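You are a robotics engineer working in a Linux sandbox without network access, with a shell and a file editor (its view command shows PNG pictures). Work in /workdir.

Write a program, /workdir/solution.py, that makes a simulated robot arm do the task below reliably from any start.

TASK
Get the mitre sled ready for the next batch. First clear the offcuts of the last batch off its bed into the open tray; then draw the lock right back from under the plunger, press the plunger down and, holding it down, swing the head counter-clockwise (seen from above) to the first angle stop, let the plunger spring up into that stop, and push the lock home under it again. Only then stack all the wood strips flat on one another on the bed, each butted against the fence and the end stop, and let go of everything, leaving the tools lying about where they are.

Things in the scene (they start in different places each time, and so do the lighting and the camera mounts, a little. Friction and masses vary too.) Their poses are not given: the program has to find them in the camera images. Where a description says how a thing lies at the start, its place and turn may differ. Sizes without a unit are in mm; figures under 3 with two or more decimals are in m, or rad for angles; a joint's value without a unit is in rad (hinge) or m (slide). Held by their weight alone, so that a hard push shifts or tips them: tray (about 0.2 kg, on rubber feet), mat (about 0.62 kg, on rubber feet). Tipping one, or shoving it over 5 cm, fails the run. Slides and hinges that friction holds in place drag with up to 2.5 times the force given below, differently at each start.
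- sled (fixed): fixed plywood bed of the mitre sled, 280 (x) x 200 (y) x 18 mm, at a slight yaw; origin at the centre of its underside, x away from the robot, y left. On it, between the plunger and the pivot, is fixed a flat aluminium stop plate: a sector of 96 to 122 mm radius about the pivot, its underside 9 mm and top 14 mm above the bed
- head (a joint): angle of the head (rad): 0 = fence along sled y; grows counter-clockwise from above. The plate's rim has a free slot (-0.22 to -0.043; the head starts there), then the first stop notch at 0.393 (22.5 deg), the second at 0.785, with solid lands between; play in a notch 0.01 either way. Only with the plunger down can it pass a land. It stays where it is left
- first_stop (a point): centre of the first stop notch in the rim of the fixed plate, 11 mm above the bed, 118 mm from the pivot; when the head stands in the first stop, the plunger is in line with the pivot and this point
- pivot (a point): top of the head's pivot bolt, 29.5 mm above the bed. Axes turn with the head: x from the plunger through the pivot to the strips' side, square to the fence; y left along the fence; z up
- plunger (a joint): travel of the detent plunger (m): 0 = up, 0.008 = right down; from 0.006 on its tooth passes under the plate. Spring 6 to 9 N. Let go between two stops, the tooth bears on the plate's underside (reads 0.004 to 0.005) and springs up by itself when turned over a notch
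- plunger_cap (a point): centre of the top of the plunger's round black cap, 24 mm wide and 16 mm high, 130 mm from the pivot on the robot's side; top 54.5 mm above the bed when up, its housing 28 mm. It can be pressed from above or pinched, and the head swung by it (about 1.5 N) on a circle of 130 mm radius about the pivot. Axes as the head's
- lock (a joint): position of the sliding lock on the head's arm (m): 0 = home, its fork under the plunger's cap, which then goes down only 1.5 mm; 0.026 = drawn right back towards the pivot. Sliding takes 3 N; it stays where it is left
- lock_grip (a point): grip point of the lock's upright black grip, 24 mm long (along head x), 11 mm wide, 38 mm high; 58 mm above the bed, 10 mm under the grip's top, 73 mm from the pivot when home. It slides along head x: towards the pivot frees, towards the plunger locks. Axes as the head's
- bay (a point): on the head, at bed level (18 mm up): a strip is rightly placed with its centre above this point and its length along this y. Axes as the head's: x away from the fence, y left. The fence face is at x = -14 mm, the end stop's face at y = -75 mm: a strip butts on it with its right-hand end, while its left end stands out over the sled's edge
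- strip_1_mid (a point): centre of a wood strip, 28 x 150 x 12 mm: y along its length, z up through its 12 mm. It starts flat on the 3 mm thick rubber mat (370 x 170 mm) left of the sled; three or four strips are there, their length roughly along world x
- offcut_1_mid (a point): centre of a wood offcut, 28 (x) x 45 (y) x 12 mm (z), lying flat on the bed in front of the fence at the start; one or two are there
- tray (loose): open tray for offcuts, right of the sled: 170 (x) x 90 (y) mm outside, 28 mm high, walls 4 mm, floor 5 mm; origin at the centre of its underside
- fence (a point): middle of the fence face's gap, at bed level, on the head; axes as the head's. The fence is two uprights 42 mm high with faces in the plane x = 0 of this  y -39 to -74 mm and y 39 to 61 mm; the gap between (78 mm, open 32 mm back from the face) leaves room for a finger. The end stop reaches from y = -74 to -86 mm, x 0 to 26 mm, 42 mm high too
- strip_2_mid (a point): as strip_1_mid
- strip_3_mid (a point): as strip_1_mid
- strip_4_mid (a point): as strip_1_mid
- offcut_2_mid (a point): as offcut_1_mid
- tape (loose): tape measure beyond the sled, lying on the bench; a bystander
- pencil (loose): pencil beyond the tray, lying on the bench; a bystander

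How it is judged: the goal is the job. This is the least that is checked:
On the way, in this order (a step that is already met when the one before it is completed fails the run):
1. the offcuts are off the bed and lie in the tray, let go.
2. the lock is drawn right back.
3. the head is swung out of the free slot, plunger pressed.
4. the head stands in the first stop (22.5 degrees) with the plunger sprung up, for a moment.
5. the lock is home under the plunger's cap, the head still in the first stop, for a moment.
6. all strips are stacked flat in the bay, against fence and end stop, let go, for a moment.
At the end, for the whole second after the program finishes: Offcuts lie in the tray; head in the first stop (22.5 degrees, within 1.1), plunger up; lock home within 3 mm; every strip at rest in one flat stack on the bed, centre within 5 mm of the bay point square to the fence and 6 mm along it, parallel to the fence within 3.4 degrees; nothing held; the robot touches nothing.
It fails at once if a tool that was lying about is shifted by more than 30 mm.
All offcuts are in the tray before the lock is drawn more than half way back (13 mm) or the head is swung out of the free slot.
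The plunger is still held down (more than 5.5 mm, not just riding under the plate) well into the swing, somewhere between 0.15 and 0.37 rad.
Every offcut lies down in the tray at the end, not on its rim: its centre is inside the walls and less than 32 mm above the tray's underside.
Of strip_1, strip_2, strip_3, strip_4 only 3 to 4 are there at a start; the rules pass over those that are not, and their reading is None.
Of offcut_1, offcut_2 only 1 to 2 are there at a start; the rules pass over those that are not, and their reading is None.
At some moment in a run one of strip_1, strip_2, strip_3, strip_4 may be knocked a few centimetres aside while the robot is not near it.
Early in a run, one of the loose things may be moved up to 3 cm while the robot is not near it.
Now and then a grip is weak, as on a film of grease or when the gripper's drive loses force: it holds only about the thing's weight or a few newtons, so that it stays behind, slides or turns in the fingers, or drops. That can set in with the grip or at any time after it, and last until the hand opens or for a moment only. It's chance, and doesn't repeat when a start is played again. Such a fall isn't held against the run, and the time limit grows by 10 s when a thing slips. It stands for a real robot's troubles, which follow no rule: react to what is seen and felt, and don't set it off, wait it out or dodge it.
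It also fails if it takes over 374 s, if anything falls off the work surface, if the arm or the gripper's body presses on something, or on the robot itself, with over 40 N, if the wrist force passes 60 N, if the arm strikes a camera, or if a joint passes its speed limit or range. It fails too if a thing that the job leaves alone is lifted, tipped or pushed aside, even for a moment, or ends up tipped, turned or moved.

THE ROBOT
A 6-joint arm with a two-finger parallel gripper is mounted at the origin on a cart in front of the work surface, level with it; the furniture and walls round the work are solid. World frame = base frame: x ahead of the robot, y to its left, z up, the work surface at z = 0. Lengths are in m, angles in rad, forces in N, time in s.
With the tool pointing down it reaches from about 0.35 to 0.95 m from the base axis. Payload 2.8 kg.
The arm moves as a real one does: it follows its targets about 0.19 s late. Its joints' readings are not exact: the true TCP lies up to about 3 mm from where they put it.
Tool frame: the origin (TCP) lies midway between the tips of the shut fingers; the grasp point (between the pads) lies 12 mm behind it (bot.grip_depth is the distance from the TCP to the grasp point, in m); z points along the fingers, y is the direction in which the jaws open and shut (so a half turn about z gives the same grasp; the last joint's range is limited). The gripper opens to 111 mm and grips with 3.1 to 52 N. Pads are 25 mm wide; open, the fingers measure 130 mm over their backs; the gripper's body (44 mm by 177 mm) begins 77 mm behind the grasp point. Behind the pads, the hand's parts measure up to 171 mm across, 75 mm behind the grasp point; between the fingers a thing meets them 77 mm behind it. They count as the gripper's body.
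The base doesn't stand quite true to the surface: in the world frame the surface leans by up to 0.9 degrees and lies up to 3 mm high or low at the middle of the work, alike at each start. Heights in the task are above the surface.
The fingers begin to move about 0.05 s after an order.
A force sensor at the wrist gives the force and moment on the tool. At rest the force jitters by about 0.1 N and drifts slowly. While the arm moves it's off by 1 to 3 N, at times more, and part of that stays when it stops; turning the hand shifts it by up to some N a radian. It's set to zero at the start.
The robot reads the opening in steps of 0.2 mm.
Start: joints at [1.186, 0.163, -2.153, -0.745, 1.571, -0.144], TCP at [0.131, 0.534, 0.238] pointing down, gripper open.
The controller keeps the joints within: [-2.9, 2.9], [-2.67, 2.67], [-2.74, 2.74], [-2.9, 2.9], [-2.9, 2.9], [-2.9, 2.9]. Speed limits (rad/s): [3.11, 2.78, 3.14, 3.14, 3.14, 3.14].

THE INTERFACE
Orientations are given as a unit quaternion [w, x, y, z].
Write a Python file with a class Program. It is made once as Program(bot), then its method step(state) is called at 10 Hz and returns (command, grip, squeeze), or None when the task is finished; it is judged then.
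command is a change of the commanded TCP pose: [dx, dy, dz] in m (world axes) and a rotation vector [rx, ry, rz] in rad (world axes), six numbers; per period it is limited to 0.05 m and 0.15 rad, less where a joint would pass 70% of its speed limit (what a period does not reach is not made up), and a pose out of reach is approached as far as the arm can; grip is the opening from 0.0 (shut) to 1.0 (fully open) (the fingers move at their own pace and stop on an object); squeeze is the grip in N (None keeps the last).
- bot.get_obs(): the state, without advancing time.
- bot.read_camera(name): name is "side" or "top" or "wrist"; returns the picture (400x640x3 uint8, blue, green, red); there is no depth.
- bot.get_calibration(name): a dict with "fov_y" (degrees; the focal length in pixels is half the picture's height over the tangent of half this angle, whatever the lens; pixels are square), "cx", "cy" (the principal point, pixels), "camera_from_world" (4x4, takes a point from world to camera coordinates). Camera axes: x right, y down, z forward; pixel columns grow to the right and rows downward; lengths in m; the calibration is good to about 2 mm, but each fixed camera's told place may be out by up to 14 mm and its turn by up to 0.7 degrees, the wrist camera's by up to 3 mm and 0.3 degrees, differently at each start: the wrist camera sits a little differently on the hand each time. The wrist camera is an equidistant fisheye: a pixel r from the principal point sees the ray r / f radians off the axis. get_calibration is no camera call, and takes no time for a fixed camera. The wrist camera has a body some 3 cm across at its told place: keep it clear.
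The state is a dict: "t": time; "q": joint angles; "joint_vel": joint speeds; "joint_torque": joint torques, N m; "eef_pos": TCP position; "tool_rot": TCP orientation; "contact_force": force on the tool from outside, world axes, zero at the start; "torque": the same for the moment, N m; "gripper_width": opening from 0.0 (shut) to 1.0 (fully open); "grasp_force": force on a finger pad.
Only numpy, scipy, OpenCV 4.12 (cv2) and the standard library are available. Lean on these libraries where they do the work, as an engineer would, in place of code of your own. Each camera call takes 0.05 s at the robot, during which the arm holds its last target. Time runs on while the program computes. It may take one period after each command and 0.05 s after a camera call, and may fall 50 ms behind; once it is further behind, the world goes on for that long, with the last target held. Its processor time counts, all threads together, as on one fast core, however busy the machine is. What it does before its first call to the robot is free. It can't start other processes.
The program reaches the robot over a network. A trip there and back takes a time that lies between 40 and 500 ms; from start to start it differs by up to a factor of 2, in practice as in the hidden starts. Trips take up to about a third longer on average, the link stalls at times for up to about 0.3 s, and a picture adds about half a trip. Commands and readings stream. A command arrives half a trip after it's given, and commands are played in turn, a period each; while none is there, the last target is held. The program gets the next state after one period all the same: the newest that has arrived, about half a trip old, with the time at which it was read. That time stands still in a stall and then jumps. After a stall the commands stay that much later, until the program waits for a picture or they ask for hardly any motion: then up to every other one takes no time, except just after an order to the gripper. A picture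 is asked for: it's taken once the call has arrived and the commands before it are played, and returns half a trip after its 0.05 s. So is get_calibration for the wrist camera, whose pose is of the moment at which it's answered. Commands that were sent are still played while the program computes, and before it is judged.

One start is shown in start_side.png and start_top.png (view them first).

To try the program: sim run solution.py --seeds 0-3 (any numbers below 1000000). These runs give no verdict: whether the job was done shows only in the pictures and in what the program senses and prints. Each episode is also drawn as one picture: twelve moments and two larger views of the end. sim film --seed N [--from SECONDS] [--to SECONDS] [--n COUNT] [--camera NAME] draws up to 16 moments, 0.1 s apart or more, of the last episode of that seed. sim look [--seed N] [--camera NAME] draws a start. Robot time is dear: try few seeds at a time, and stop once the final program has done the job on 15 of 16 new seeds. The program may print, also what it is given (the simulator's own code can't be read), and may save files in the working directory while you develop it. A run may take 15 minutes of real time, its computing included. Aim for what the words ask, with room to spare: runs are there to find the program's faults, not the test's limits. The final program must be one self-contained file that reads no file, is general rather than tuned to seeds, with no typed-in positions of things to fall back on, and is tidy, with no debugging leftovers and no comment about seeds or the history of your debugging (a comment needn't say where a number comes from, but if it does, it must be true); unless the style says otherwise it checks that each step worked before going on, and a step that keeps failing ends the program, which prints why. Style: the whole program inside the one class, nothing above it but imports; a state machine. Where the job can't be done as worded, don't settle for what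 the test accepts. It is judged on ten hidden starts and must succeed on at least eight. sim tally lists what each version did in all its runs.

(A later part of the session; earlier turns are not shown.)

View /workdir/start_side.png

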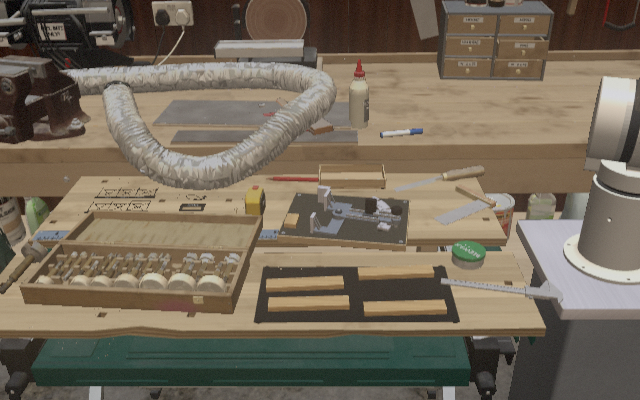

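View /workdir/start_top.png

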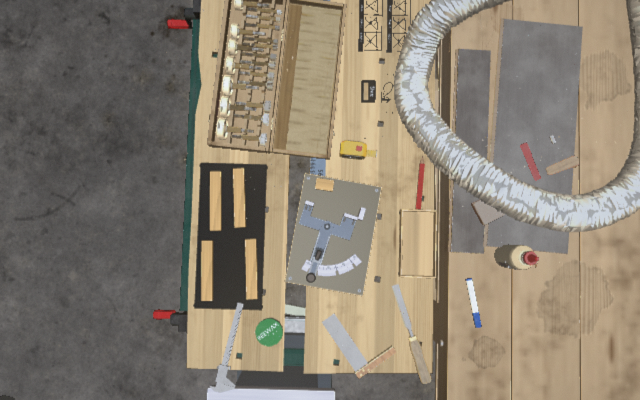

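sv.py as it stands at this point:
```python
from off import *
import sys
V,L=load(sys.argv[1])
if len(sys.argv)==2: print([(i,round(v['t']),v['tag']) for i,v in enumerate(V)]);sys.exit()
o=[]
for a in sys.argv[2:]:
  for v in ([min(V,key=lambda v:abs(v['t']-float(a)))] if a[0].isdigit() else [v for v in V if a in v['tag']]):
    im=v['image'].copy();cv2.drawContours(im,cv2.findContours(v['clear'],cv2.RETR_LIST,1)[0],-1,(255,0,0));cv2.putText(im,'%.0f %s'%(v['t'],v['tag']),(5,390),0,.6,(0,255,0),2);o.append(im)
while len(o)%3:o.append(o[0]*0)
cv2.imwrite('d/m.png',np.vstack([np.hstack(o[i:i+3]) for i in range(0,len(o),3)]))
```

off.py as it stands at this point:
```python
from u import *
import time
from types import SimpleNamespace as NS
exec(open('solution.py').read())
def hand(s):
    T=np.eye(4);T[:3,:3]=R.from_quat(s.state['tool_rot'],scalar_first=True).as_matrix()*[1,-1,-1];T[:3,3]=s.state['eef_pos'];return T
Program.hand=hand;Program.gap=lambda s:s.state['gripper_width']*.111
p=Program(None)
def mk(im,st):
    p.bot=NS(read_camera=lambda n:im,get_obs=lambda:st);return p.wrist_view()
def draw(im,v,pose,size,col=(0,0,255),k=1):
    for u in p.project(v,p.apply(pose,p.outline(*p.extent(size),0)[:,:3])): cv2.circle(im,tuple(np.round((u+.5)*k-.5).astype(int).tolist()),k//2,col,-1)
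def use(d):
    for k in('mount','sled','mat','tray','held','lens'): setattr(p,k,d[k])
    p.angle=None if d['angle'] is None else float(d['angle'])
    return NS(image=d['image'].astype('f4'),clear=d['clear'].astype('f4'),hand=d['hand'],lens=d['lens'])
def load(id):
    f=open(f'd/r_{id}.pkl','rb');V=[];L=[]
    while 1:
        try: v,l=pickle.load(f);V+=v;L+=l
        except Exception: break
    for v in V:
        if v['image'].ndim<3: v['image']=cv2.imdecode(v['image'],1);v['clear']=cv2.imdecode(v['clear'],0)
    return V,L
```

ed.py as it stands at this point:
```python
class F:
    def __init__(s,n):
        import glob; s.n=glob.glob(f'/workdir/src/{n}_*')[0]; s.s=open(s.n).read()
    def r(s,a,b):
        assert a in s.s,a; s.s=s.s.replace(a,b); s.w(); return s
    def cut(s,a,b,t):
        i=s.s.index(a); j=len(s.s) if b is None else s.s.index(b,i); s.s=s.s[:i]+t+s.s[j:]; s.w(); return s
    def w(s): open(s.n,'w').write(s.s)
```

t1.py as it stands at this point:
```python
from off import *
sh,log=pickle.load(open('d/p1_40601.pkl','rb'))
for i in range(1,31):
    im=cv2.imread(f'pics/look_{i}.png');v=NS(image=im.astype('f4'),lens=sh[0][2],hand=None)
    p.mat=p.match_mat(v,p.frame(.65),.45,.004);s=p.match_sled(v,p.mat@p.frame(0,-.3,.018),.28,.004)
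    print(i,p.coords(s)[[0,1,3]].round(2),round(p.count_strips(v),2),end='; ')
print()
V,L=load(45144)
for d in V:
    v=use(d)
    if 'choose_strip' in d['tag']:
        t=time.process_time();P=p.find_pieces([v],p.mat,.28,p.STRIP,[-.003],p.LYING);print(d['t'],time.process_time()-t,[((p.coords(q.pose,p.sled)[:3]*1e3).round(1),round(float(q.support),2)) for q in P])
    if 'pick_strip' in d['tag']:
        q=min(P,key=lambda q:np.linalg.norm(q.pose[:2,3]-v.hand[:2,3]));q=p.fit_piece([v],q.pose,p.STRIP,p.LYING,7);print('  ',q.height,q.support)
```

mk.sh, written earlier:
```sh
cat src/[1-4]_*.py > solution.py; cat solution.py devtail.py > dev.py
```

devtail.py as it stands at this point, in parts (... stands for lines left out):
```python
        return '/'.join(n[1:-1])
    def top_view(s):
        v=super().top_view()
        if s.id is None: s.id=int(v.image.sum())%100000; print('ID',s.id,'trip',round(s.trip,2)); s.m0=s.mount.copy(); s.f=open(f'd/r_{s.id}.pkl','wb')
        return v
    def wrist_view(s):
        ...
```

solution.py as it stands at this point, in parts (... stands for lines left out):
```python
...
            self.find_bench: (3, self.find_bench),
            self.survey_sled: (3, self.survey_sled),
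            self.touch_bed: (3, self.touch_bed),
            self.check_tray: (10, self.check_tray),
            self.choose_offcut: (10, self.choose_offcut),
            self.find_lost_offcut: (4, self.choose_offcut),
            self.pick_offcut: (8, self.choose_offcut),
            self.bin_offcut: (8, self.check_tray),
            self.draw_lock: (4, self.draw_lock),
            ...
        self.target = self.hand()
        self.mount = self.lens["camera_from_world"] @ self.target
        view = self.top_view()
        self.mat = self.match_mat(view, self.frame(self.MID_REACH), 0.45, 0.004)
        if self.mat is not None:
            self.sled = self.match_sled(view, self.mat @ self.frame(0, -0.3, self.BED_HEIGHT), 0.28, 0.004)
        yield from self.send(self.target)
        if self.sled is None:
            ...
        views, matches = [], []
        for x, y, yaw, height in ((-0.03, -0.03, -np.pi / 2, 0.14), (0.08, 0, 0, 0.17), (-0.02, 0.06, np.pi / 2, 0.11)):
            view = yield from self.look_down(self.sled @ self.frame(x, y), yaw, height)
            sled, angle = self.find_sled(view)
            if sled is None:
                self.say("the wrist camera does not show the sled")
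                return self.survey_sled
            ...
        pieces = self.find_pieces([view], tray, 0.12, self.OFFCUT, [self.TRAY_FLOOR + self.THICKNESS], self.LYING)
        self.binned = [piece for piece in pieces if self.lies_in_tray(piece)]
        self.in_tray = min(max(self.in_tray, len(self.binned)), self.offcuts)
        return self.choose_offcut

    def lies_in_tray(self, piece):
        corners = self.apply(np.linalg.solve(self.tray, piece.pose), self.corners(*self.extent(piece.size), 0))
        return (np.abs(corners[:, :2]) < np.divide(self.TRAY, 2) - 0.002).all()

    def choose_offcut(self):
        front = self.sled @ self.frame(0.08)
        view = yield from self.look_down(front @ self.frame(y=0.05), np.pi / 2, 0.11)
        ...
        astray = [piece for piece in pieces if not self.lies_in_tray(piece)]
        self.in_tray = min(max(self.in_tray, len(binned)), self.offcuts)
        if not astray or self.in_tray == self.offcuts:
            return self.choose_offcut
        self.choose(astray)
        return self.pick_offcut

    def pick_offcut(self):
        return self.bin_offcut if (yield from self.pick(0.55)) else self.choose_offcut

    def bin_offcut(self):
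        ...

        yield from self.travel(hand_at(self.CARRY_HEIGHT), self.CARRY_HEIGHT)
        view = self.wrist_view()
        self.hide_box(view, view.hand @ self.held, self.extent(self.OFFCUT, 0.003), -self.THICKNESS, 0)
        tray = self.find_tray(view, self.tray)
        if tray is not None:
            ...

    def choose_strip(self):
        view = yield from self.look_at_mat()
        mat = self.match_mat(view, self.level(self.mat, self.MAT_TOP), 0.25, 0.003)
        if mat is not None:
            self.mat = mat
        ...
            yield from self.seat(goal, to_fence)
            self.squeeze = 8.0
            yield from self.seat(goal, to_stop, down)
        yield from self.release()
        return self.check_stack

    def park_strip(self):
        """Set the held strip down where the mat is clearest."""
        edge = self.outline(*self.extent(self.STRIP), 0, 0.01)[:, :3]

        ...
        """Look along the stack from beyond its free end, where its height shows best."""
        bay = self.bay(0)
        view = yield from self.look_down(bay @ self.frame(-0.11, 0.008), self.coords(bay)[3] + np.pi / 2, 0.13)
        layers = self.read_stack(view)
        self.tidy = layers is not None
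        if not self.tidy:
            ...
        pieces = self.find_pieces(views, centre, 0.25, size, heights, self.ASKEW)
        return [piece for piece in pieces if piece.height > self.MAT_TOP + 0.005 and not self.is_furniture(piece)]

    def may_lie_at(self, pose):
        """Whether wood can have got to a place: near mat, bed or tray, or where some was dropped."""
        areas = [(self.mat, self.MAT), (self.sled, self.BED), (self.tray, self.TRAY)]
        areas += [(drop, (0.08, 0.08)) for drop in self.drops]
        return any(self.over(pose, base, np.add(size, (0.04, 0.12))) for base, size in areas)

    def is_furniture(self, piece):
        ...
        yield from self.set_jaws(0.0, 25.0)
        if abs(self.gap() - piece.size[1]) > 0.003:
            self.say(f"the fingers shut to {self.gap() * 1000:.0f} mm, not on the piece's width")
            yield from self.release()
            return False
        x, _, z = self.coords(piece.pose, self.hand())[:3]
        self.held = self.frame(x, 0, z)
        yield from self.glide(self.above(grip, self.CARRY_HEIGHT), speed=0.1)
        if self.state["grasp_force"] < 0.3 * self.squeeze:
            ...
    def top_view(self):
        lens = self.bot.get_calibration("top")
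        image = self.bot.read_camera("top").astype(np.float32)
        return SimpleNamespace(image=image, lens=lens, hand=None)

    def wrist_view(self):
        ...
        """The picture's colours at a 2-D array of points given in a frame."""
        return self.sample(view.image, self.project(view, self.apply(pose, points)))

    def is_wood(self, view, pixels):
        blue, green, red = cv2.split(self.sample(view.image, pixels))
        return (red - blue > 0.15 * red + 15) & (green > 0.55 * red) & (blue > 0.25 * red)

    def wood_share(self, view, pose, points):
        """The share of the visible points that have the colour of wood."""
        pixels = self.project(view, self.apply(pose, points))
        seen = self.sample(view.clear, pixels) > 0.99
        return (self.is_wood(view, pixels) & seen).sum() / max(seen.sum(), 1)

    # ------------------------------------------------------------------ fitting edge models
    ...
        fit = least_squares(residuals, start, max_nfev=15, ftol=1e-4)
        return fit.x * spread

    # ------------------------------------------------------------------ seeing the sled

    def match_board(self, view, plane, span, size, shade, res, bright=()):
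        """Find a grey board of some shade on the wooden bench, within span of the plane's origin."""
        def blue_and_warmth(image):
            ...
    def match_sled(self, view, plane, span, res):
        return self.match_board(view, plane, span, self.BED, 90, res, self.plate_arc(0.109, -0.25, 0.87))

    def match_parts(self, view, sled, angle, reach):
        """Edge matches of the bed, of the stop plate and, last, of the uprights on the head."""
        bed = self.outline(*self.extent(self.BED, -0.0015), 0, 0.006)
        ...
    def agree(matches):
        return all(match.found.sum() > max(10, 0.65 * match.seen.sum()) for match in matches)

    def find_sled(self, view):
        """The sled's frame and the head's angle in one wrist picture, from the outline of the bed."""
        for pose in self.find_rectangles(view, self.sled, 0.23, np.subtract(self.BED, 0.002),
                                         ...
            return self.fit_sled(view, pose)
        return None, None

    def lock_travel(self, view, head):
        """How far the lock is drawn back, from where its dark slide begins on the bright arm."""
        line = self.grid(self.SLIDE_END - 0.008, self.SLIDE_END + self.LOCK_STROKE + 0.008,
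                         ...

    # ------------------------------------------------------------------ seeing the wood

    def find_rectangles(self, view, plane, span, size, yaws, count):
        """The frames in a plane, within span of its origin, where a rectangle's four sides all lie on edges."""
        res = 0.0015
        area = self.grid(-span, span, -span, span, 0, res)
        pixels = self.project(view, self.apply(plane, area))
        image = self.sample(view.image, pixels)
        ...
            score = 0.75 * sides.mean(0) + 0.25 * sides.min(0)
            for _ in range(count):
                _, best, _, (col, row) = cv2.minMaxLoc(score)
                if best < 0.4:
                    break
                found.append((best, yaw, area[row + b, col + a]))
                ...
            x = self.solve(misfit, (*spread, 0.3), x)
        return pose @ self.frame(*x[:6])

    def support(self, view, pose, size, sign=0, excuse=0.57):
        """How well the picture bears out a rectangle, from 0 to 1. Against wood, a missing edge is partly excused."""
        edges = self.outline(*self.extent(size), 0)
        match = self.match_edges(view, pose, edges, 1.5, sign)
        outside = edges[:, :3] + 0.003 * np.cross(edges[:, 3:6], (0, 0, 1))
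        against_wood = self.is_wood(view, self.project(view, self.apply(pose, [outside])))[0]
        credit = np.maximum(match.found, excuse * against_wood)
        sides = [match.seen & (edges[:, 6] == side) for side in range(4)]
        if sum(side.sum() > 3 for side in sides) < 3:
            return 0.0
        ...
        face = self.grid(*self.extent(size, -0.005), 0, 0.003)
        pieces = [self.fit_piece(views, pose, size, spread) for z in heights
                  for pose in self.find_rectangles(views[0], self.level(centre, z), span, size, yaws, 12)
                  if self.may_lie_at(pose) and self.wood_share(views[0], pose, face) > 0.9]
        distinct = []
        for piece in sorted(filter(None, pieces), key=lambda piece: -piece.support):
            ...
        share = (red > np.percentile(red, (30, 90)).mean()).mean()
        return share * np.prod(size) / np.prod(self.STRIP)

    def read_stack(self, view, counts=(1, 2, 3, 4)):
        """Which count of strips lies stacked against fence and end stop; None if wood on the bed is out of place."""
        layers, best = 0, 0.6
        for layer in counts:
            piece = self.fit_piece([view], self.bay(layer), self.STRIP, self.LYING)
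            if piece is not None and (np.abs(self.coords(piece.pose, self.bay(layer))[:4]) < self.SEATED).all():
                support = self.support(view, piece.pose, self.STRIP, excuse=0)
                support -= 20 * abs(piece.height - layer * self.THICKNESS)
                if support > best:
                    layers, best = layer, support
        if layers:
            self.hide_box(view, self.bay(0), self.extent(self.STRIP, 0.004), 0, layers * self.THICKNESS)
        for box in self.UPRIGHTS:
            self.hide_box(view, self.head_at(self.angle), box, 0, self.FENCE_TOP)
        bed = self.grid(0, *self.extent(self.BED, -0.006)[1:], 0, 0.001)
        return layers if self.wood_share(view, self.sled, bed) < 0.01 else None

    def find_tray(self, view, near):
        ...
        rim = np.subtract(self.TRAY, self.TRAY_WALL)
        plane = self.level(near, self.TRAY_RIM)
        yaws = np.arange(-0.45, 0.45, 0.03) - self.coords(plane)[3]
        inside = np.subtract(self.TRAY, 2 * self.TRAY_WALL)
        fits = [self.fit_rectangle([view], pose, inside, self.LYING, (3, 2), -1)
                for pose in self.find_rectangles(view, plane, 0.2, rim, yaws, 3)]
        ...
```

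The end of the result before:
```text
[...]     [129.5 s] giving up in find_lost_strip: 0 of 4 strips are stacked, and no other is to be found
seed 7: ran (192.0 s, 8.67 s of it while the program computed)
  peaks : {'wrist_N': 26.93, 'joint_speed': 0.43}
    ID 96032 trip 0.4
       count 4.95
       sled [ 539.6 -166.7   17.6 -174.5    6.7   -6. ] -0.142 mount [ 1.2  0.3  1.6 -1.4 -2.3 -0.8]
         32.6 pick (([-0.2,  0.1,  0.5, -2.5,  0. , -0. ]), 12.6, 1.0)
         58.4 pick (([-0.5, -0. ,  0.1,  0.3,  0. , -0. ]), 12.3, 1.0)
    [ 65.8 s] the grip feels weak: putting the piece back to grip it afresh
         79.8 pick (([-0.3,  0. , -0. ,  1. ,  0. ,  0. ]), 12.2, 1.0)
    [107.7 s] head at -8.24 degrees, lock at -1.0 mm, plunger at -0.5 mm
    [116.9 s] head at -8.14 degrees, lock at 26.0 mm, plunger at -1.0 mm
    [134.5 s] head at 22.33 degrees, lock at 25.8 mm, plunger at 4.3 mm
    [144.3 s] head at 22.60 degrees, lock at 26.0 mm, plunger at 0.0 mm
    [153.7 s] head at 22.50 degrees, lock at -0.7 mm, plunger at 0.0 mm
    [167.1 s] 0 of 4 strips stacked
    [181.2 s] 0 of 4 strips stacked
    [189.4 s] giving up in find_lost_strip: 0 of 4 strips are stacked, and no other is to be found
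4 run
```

```bash
cd /workdir; python3 sv.py 67984 72.9 185.3 214.4; cp d/m.png d/a.png; python3 sv.py 1152 70.5 124 142.6; cp d/m.png d/b.png;  python3 sv.py 96032 6 157 167; python3 -c "
from off import *
cv2.imwrite('d/m.png',np.vstack([cv2.imread(f'd/{k}.png') for k in 'abm']))
for id in (1152,62128,96032):
  V,L=load(id)
  for d in [d for d in V if 'choose_strip' in d['tag']][:1]:
    v=use(d);m=p.match_mat(v,p.level(p.mat,p.MAT_TOP),.25,.003);print(p.coords(p.mat),p.coords(m));p.mat=m
    for q in p.find_rectangles(v,p.level(m,-.003),.28,p.STRIP,np.arange(0,np.pi,.04),5):
        f=p.grid(*p.extent(p.STRIP,-.005),0,.003);r=p.fit_piece([v],q,p.STRIP,p.LYING);print('  ',p.coords(q,m)[:4],p.may_lie_at(q),p.wood_share(v,q,f),p.colours(v,q,f).mean((0,1)),r and r.support)
"
```

View /workdir/d/m.png

```text
[0.533 0.115 0.    0.    0.    0.   ] [ 0.529   0.113   0.0019 -0.      0.0086 -0.0034]
   [-0.0829 -0.0554  0.012   0.04  ] True 0.5982142857142857 [195.5194 236.0879 249.0476] None
   [-0.0662 -0.0202  0.012   0.04  ] True 0.6994047619047619 [192.8714 234.4607 248.4561] None
   [ 0.0892 -0.036   0.012   0.08  ] True 0.7142857142857143 [192.4925 234.1048 248.2219] None
   [ 0.199  -0.0637  0.012   1.52  ] True 0.6101190476190477 [193.6139 228.8713 242.4407] None
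   [ 0.1966 -0.1116  0.012   1.52  ] True 0.6458333333333334 [160.4737 190.8181 204.1866] None
[0.521 0.299 0.    0.    0.    0.   ] [ 0.472   0.3    -0.0002 -0.      0.0038 -0.0064]
   [ 0.1424 -0.2397  0.012   3.04  ] False 0.3333333333333333 [202.4994 241.8336 253.5116] None
   [-0.0365 -0.1444  0.012   0.12  ] True 0.12301587301587301 [203.483  242.2686 253.5476] None
   [-0.046 -0.028  0.012 -0.   ] True 0.0 [88.4547 86.8705 82.5166] None
   [-0.0362 -0.2456  0.012   0.04  ] False 0.2689393939393939 [191.0879 225.1603 235.6839] None
   [-0.0175 -0.019   0.012  -0.    ] True 0.0 [114.6333 118.2069 125.5837] None
[0.613 0.303 0.    0.    0.    0.   ] [ 0.612   0.298  -0.0001 -0.      0.0077 -0.0047]
   [ 0.0037 -0.1803  0.012   3.04  ] False 1.0 [177.7834 231.9205 250.8836] 1.0
   [-0.1675 -0.025   0.012  -0.    ] True 0.0 [80.2133 75.8599 68.0773] None
   [-0.1375 -0.025   0.012  -0.    ] True 0.0 [85.0726 82.2829 73.9576] None
   [-0.1957 -0.1448  0.012   3.12  ] True 0.9712230215827338 [170.0631 221.4826 239.662 ] None
   [ 0.1534 -0.1932  0.012   1.56  ] False 0.9851190476190477 [123.2787 154.9164 177.5411] 0.8272444444444444
```

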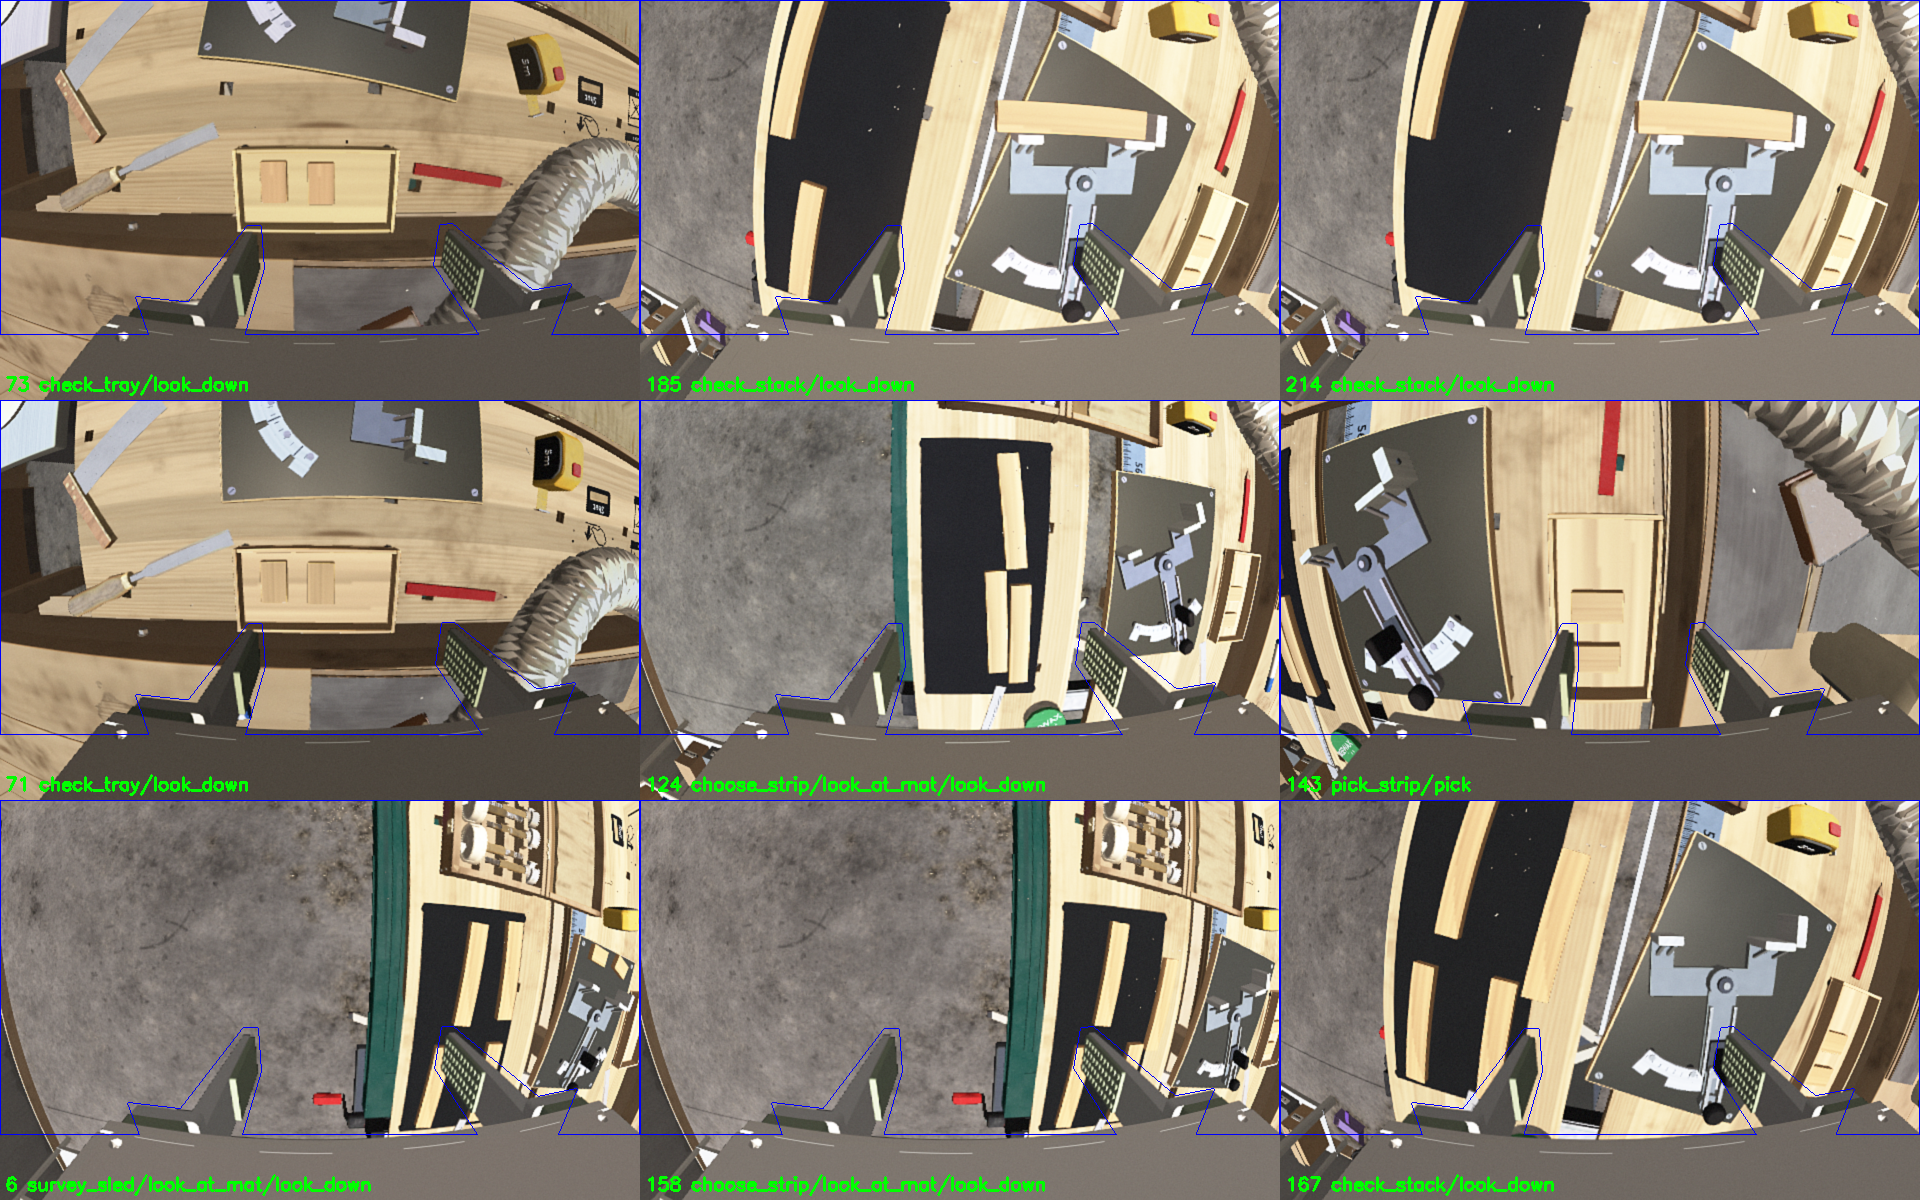

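```bash
cd /workdir; cat > probe.py <<'E'
import pickle
class Program:
    def __init__(s,bot): s.bot=bot
    def step(s,st):
        im=s.bot.read_camera('top');pickle.dump((im,s.bot.get_calibration('top')),open('d/top_%d.pkl'%(int(im.sum())%100000),'wb'))
E
sim run probe.py --seeds 4-23 | tail -1
python3 - <<'E'
from ed import F
v=F(4);s=F(2)
v.cut("    def match_board","    def match_parts",'''    def find_mat(self, view, plane, span):
        """The frame of the mat's top: the darkest rectangle of its size. None if there is none."""
        inside = self.grid(*self.extent(self.MAT, -0.005), 0, 0.005)
        poses = self.find_rectangles(view, plane, span, self.MAT, np.arange(-0.3, 0.3, 0.02), 3, 0.7, 0.003)
        pose = min(poses, key=lambda pose: np.median(self.colours(view, pose, inside)), default=None)
        return None if pose is None else self.fit_rectangle([view], pose, self.MAT, self.LEVEL, (4, 2), -1)

    def find_bed(self, view, plane, span, res):
        """The rough frame of the sled, from the outline of its bed, or None."""
        size = np.subtract(self.BED, 0.002)
        poses = self.find_rectangles(view, plane, span, size, np.arange(-0.36, 0.36, 0.015), 1, 0.6, res)
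        return poses[0] if poses else None

''')
v.cut("    def find_sled","    def lock_travel","")
v.r("seeing the sled","seeing mat and sled")
v.r("lens=lens, hand=None)","lens=lens, hand=None, clear=np.ones(image.shape[:2], np.float32))")
v.r("size, yaws, count):","size, yaws, count, least=0.4, res=0.0015):").r("        res = 0.0015\n","").r("if best < 0.4:","if best < least:")
v.r('''    def is_wood(self, view, pixels):''','''    def is_wood(self, view, pixels, warmth=22):''').r("(red - blue > 0.15 * red + 15) & (green","(red - blue > warmth) & (red > 80) & (green")
v.r("def wood_share(self, view, pose, points):","def wood_share(self, view, pose, points, warmth=22):").r("(self.is_wood(view, pixels) & seen)","(self.is_wood(view, pixels, warmth) & seen)").r("self.wood_share(view, self.sled, bed) <","self.wood_share(view, self.sled, bed, 50) <")
v.cut("        outside = edges[:, :3]","        sides = [match.seen",'''        out = np.cross(edges[:, 3:6], (0, 0, 1))
        against_wood = self.is_wood(view, self.project(view, self.apply(pose, [edges[:, :3] + 0.003 * out])))[0]
        border = self.colours(view, pose, [edges[:, :3] - 0.0017 * out])[0].mean(1)
        credit = np.maximum(match.found, excuse * against_wood) * (border > 0.8 * np.median(border))
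''')
v.r("def support(self, view, pose, size, sign=0, excuse=0.57):","def support(self, view, pose, size, excuse=0.57):").r("edges, 1.5, sign)","edges, 1.5)").r("bears out a rectangle, from 0 to 1. Against wood, a missing edge is partly excused","bears out a wooden face, from 0 to 1. Against wood, a missing edge is partly excused")
v.r("counts=(1, 2, 3, 4)","counts").r("                support -= 20 * abs(piece.height - layer * self.THICKNESS)\n                if support > best:\n                    layers, best = layer, support\n","                if support > best:\n                    layers, best = layer, support + 0.1\n").r('"""Which count of strips lies stacked against fence and end stop; None if wood on the bed is out of place."""','"""Which of the counts (likeliest first) lies stacked in the bay; None if wood on the bed is out of place."""')
v.cut("        inside = np.subtract(self.TRAY, 2",None,'''        poses = self.find_rectangles(view, plane, 0.2, rim, yaws, 1, 0.65)
        return poses[0] if poses else None
''')
F(1).r("    LYING =","    LEVEL = (0.005, 0.005, 0, 0.05, 0, 0)\n    LYING =")
s.r("self.match_mat(view, self.frame(self.MID_REACH), 0.45, 0.004)","self.find_mat(view, self.frame(self.MID_REACH), 0.45)").r("self.match_sled(view, self.mat @ self.frame(0, -0.3, self.BED_HEIGHT), 0.28, 0.004)","self.find_bed(view, self.mat @ self.frame(0, -0.33, self.BED_HEIGHT), 0.27, 0.0025)")
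s.r("            sled, angle = self.find_sled(view)\n","            sled = self.find_bed(view, self.sled, 0.23, 0.0015)\n            if sled is not None:\n                sled, angle = self.fit_sled(view, sled)\n")
s.r("self.match_mat(view, self.level(self.mat, self.MAT_TOP), 0.25, 0.003)","self.find_mat(view, self.level(self.mat, self.MAT_TOP), 0.27)")
s.r("layers = self.read_stack(view)","layers = self.read_stack(view, range(self.stacked, 0, -1))")
s.r("        yield from self.release()\n        return self.check_stack\n\n    def park","        yield from self.release()\n        self.stacked += 1\n        return self.check_stack\n\n    def park")
s.r('''    def may_lie_at(self, pose):
        """Whether wood can have got to a place: near mat, bed or tray, or where some was dropped."""
        areas = [(self.mat, self.MAT), (self.sled, self.BED), (self.tray, self.TRAY)]
''','''    def may_lie_at(self, pose, size):
        """Whether a piece can have got to a place: near either end of its way, or where one was dropped."""
        areas = [(self.sled, self.BED), (self.mat, self.MAT) if size == self.STRIP else (self.tray, self.TRAY)]
''').r("np.add(size, (0.04, 0.12))) for base, size in areas)","np.add(area, (0.02, 0.12))) for base, area in areas)")
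v.r("self.may_lie_at(pose)","self.may_lie_at(pose, size)")
s.r('''            return self.choose_offcut
        self.choose(astray)
''','''            return self.choose_offcut
        for piece in astray:
            # Off the sled the jaws must open along the tray, so that the wide hand stays clear of the furniture.
            if abs(piece.pose[0, 0]) > 0.7 and not self.over(piece.pose, self.sled, self.BED):
                piece.pose, piece.size = piece.pose @ self.frame(yaw=np.pi / 2), piece.size[::-1]
        self.choose(astray)
''').r("self.extent(self.OFFCUT, 0.003)","self.extent(self.piece.size, 0.003)")
d=open('devtail.py').read().replace("s.m0=s.mount.copy();","s.m0=s.mount.copy(); pickle.dump((v.image.astype('u1'),v.lens),open(f'd/top_{s.id}.pkl','wb'));");open('devtail.py','w').write(d)
E
sh mk.sh; cat > t1.py <<'E'
from off import *
import glob
o=[]
def sc(v,pl,sp,size,res):
    return next((l for l in np.arange(1,.4,-.05) if p.find_rectangles(v,pl,sp,size,np.arange(-.03,.04,.015),1,l,res)),0)
for f in glob.glob('d/top_*')[:42]:
    im,c=pickle.load(open(f,'rb'));v=NS(image=im.astype('f4'),lens=c,hand=None,clear=np.ones((400,640),'f4'));im=im.copy()
    p.mat=p.find_mat(v,p.frame(.65),.45);s=p.find_bed(v,p.mat@p.frame(0,-.33,.018),.27,.0025)
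    print(p.coords(p.mat)[[0,1,3]].round(2),s is not None and p.coords(s)[[0,1,3]].round(2),round(p.count_strips(v),2),round(sc(v,p.mat,.21,p.MAT,.003),2),s is not None and round(sc(v,s,.16,p.BED,.0025),2))
    draw(im,v,p.mat,p.MAT)
    if s is not None: draw(im,v,s,p.BED)
    o.append(im[130:340,160:480])
while len(o)%6:o.append(o[0]*0)
cv2.imwrite('d/m2.png',np.vstack([np.hstack(o[i:i+6]) for i in range(0,len(o),6)]))
E
cat > t7.py <<'E'
from off import *
import sys
o=[]
for id in sys.argv[1:]:
  V,L=load(id)
  for d in V:
    if 'check_tray' in d['tag'] or 'bin_' in d['tag']:
        v=use(d);T=p.find_tray(v,p.sled@p.frame(y=-.2) if p.tray is None else p.tray);im=d['image'].copy()
        if T is not None:
            draw(im,v,T,(.166,.086));p.tray=T
            if 'check' in d['tag']:
                for q in p.find_pieces([v],T,.12,p.OFFCUT,[-.001],p.LYING): draw(im,v,q.pose,q.size,(255,0,0));print(round(float(q.support),2),end=' ')
        print(id,d['tag'][:5],T is not None and (p.coords(T)[[0,1,3]]*1e3).round());o.append(im[110:310,190:510])
while len(o)%6:o.append(o[0]*0)
cv2.imwrite('d/m.png',np.vstack([np.hstack(o[i:i+6]) for i in range(0,len(o),6)]))
E
python3 t1.py; python3 t7.py 76888 66824 29456 67984 1152 62128 96032
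```

View /workdir/d/m2.png

View /workdir/d/m.png

```text
20 run
[ 0.52  0.12 -0.  ] [ 0.52 -0.12  0.07] 4.13 0.95 0.9
[ 0.52  0.1  -0.  ] [ 0.53 -0.17 -0.05] 4.26 0.95 0.95
[0.52 0.1  0.  ] [ 0.54 -0.16  0.08] 4.33 0.95 0.9
[ 0.52  0.12 -0.01] [ 0.55 -0.14 -0.18] 4.15 0.95 0.9
[0.54 0.13 0.01] [ 0.56 -0.15  0.05] 3.13 0.95 0.95
[ 0.54  0.12 -0.01] [ 0.57 -0.15  0.11] 3.2 0.95 0.95
[ 0.53  0.12 -0.  ] [ 0.55 -0.16 -0.14] 4.27 0.95 0.95
[ 0.53  0.12 -0.  ] [ 0.55 -0.13 -0.17] 3.17 0.95 0.95
[ 0.53  0.11 -0.  ] [ 0.54 -0.14  0.13] 4.23 0.95 0.95
[0.51 0.11 0.  ] [ 0.53 -0.16 -0.12] 3.2 0.95 0.95
[0.53 0.11 0.01] [ 0.55 -0.16 -0.04] 4.17 0.95 0.95
[0.53 0.11 0.01] [ 0.54 -0.17 -0.16] 4.22 0.95 0.95
[0.53 0.13 0.01] [ 0.55 -0.15  0.16] 3.22 0.95 0.9
[ 0.54  0.13 -0.  ] [ 0.56 -0.13 -0.15] 3.21 0.95 0.9
[ 0.55  0.13 -0.  ] [ 0.57 -0.15 -0.18] 4.25 0.95 0.95
[ 0.54  0.12 -0.  ] [ 0.54 -0.12  0.13] 3.1 0.95 0.95
[ 0.53  0.11 -0.01] [ 0.55 -0.15 -0.13] 3.19 0.95 0.95
[ 0.53  0.13 -0.01] [ 0.54 -0.12 -0.01] 3.19 0.95 0.95
[ 0.53  0.12 -0.01] [ 0.55 -0.16 -0.01] 3.16 0.95 0.85
[ 0.53  0.11 -0.  ] [ 0.55 -0.14  0.12] 4.27 0.95 0.95
76888 check [ 507. -363.   -0.]
76888 bin_o [ 507. -362.    0.]
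0.98 76888 check [ 510. -364.    0.]
76888 bin_o [ 506. -361.    0.]
1.0 1.0 76888 check [ 508. -365.    0.]
0.71 0.71 66824 check [ 506. -359.    0.]
66824 bin_o [ 505. -359.  -30.]
0.98 0.71 66824 check [ 506. -358.    0.]
0.71 29456 check [ 508. -362.  -30.]
29456 bin_o [ 507. -360.    0.]
0.93 0.72 0.71 29456 check [ 506. -361.    0.]
67984 check [ 525. -371.  -30.]
67984 bin_o [ 524. -370.  -30.]
1.0 0.71 67984 check [ 527. -371.    0.]
67984 bin_o [ 524. -368.    0.]
1.0 0.97 0.71 67984 check [ 526. -367.  -30.]
1.0 0.85 67984 check [ 525. -366.    0.]
1.0 0.98 67984 check [ 528. -371.    0.]
0.73 0.71 0.71 1152 check [ 507. -361.   -0.]
1152 bin_o [ 509. -367.    0.]
0.96 0.73 0.73 1152 check [ 509. -362.  -30.]
1152 bin_o [ 506. -361.  -30.]
1.0 0.96 0.73 1152 check [ 508. -357.  -60.]
0.97 0.82 0.73 0.72 1152 check [ 508. -357.  -30.]
0.96 0.91 0.73 0.73 1152 check [ 508. -357.  -30.]
62128 check [ 507. -362.  -30.]
62128 bin_o [ 506. -361.   -0.]
1.0 62128 check [ 506. -361.  -30.]
0.72 96032 check [ 514. -361.  -30.]
96032 bin_o [ 511. -359.    0.]
0.88 0.72 0.7 96032 check [ 515. -360.    0.]
96032 bin_o [ 513. -358.    0.]
0.91 0.91 0.72 0.7 0.7 96032 check [ 514. -362.   30.]
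```

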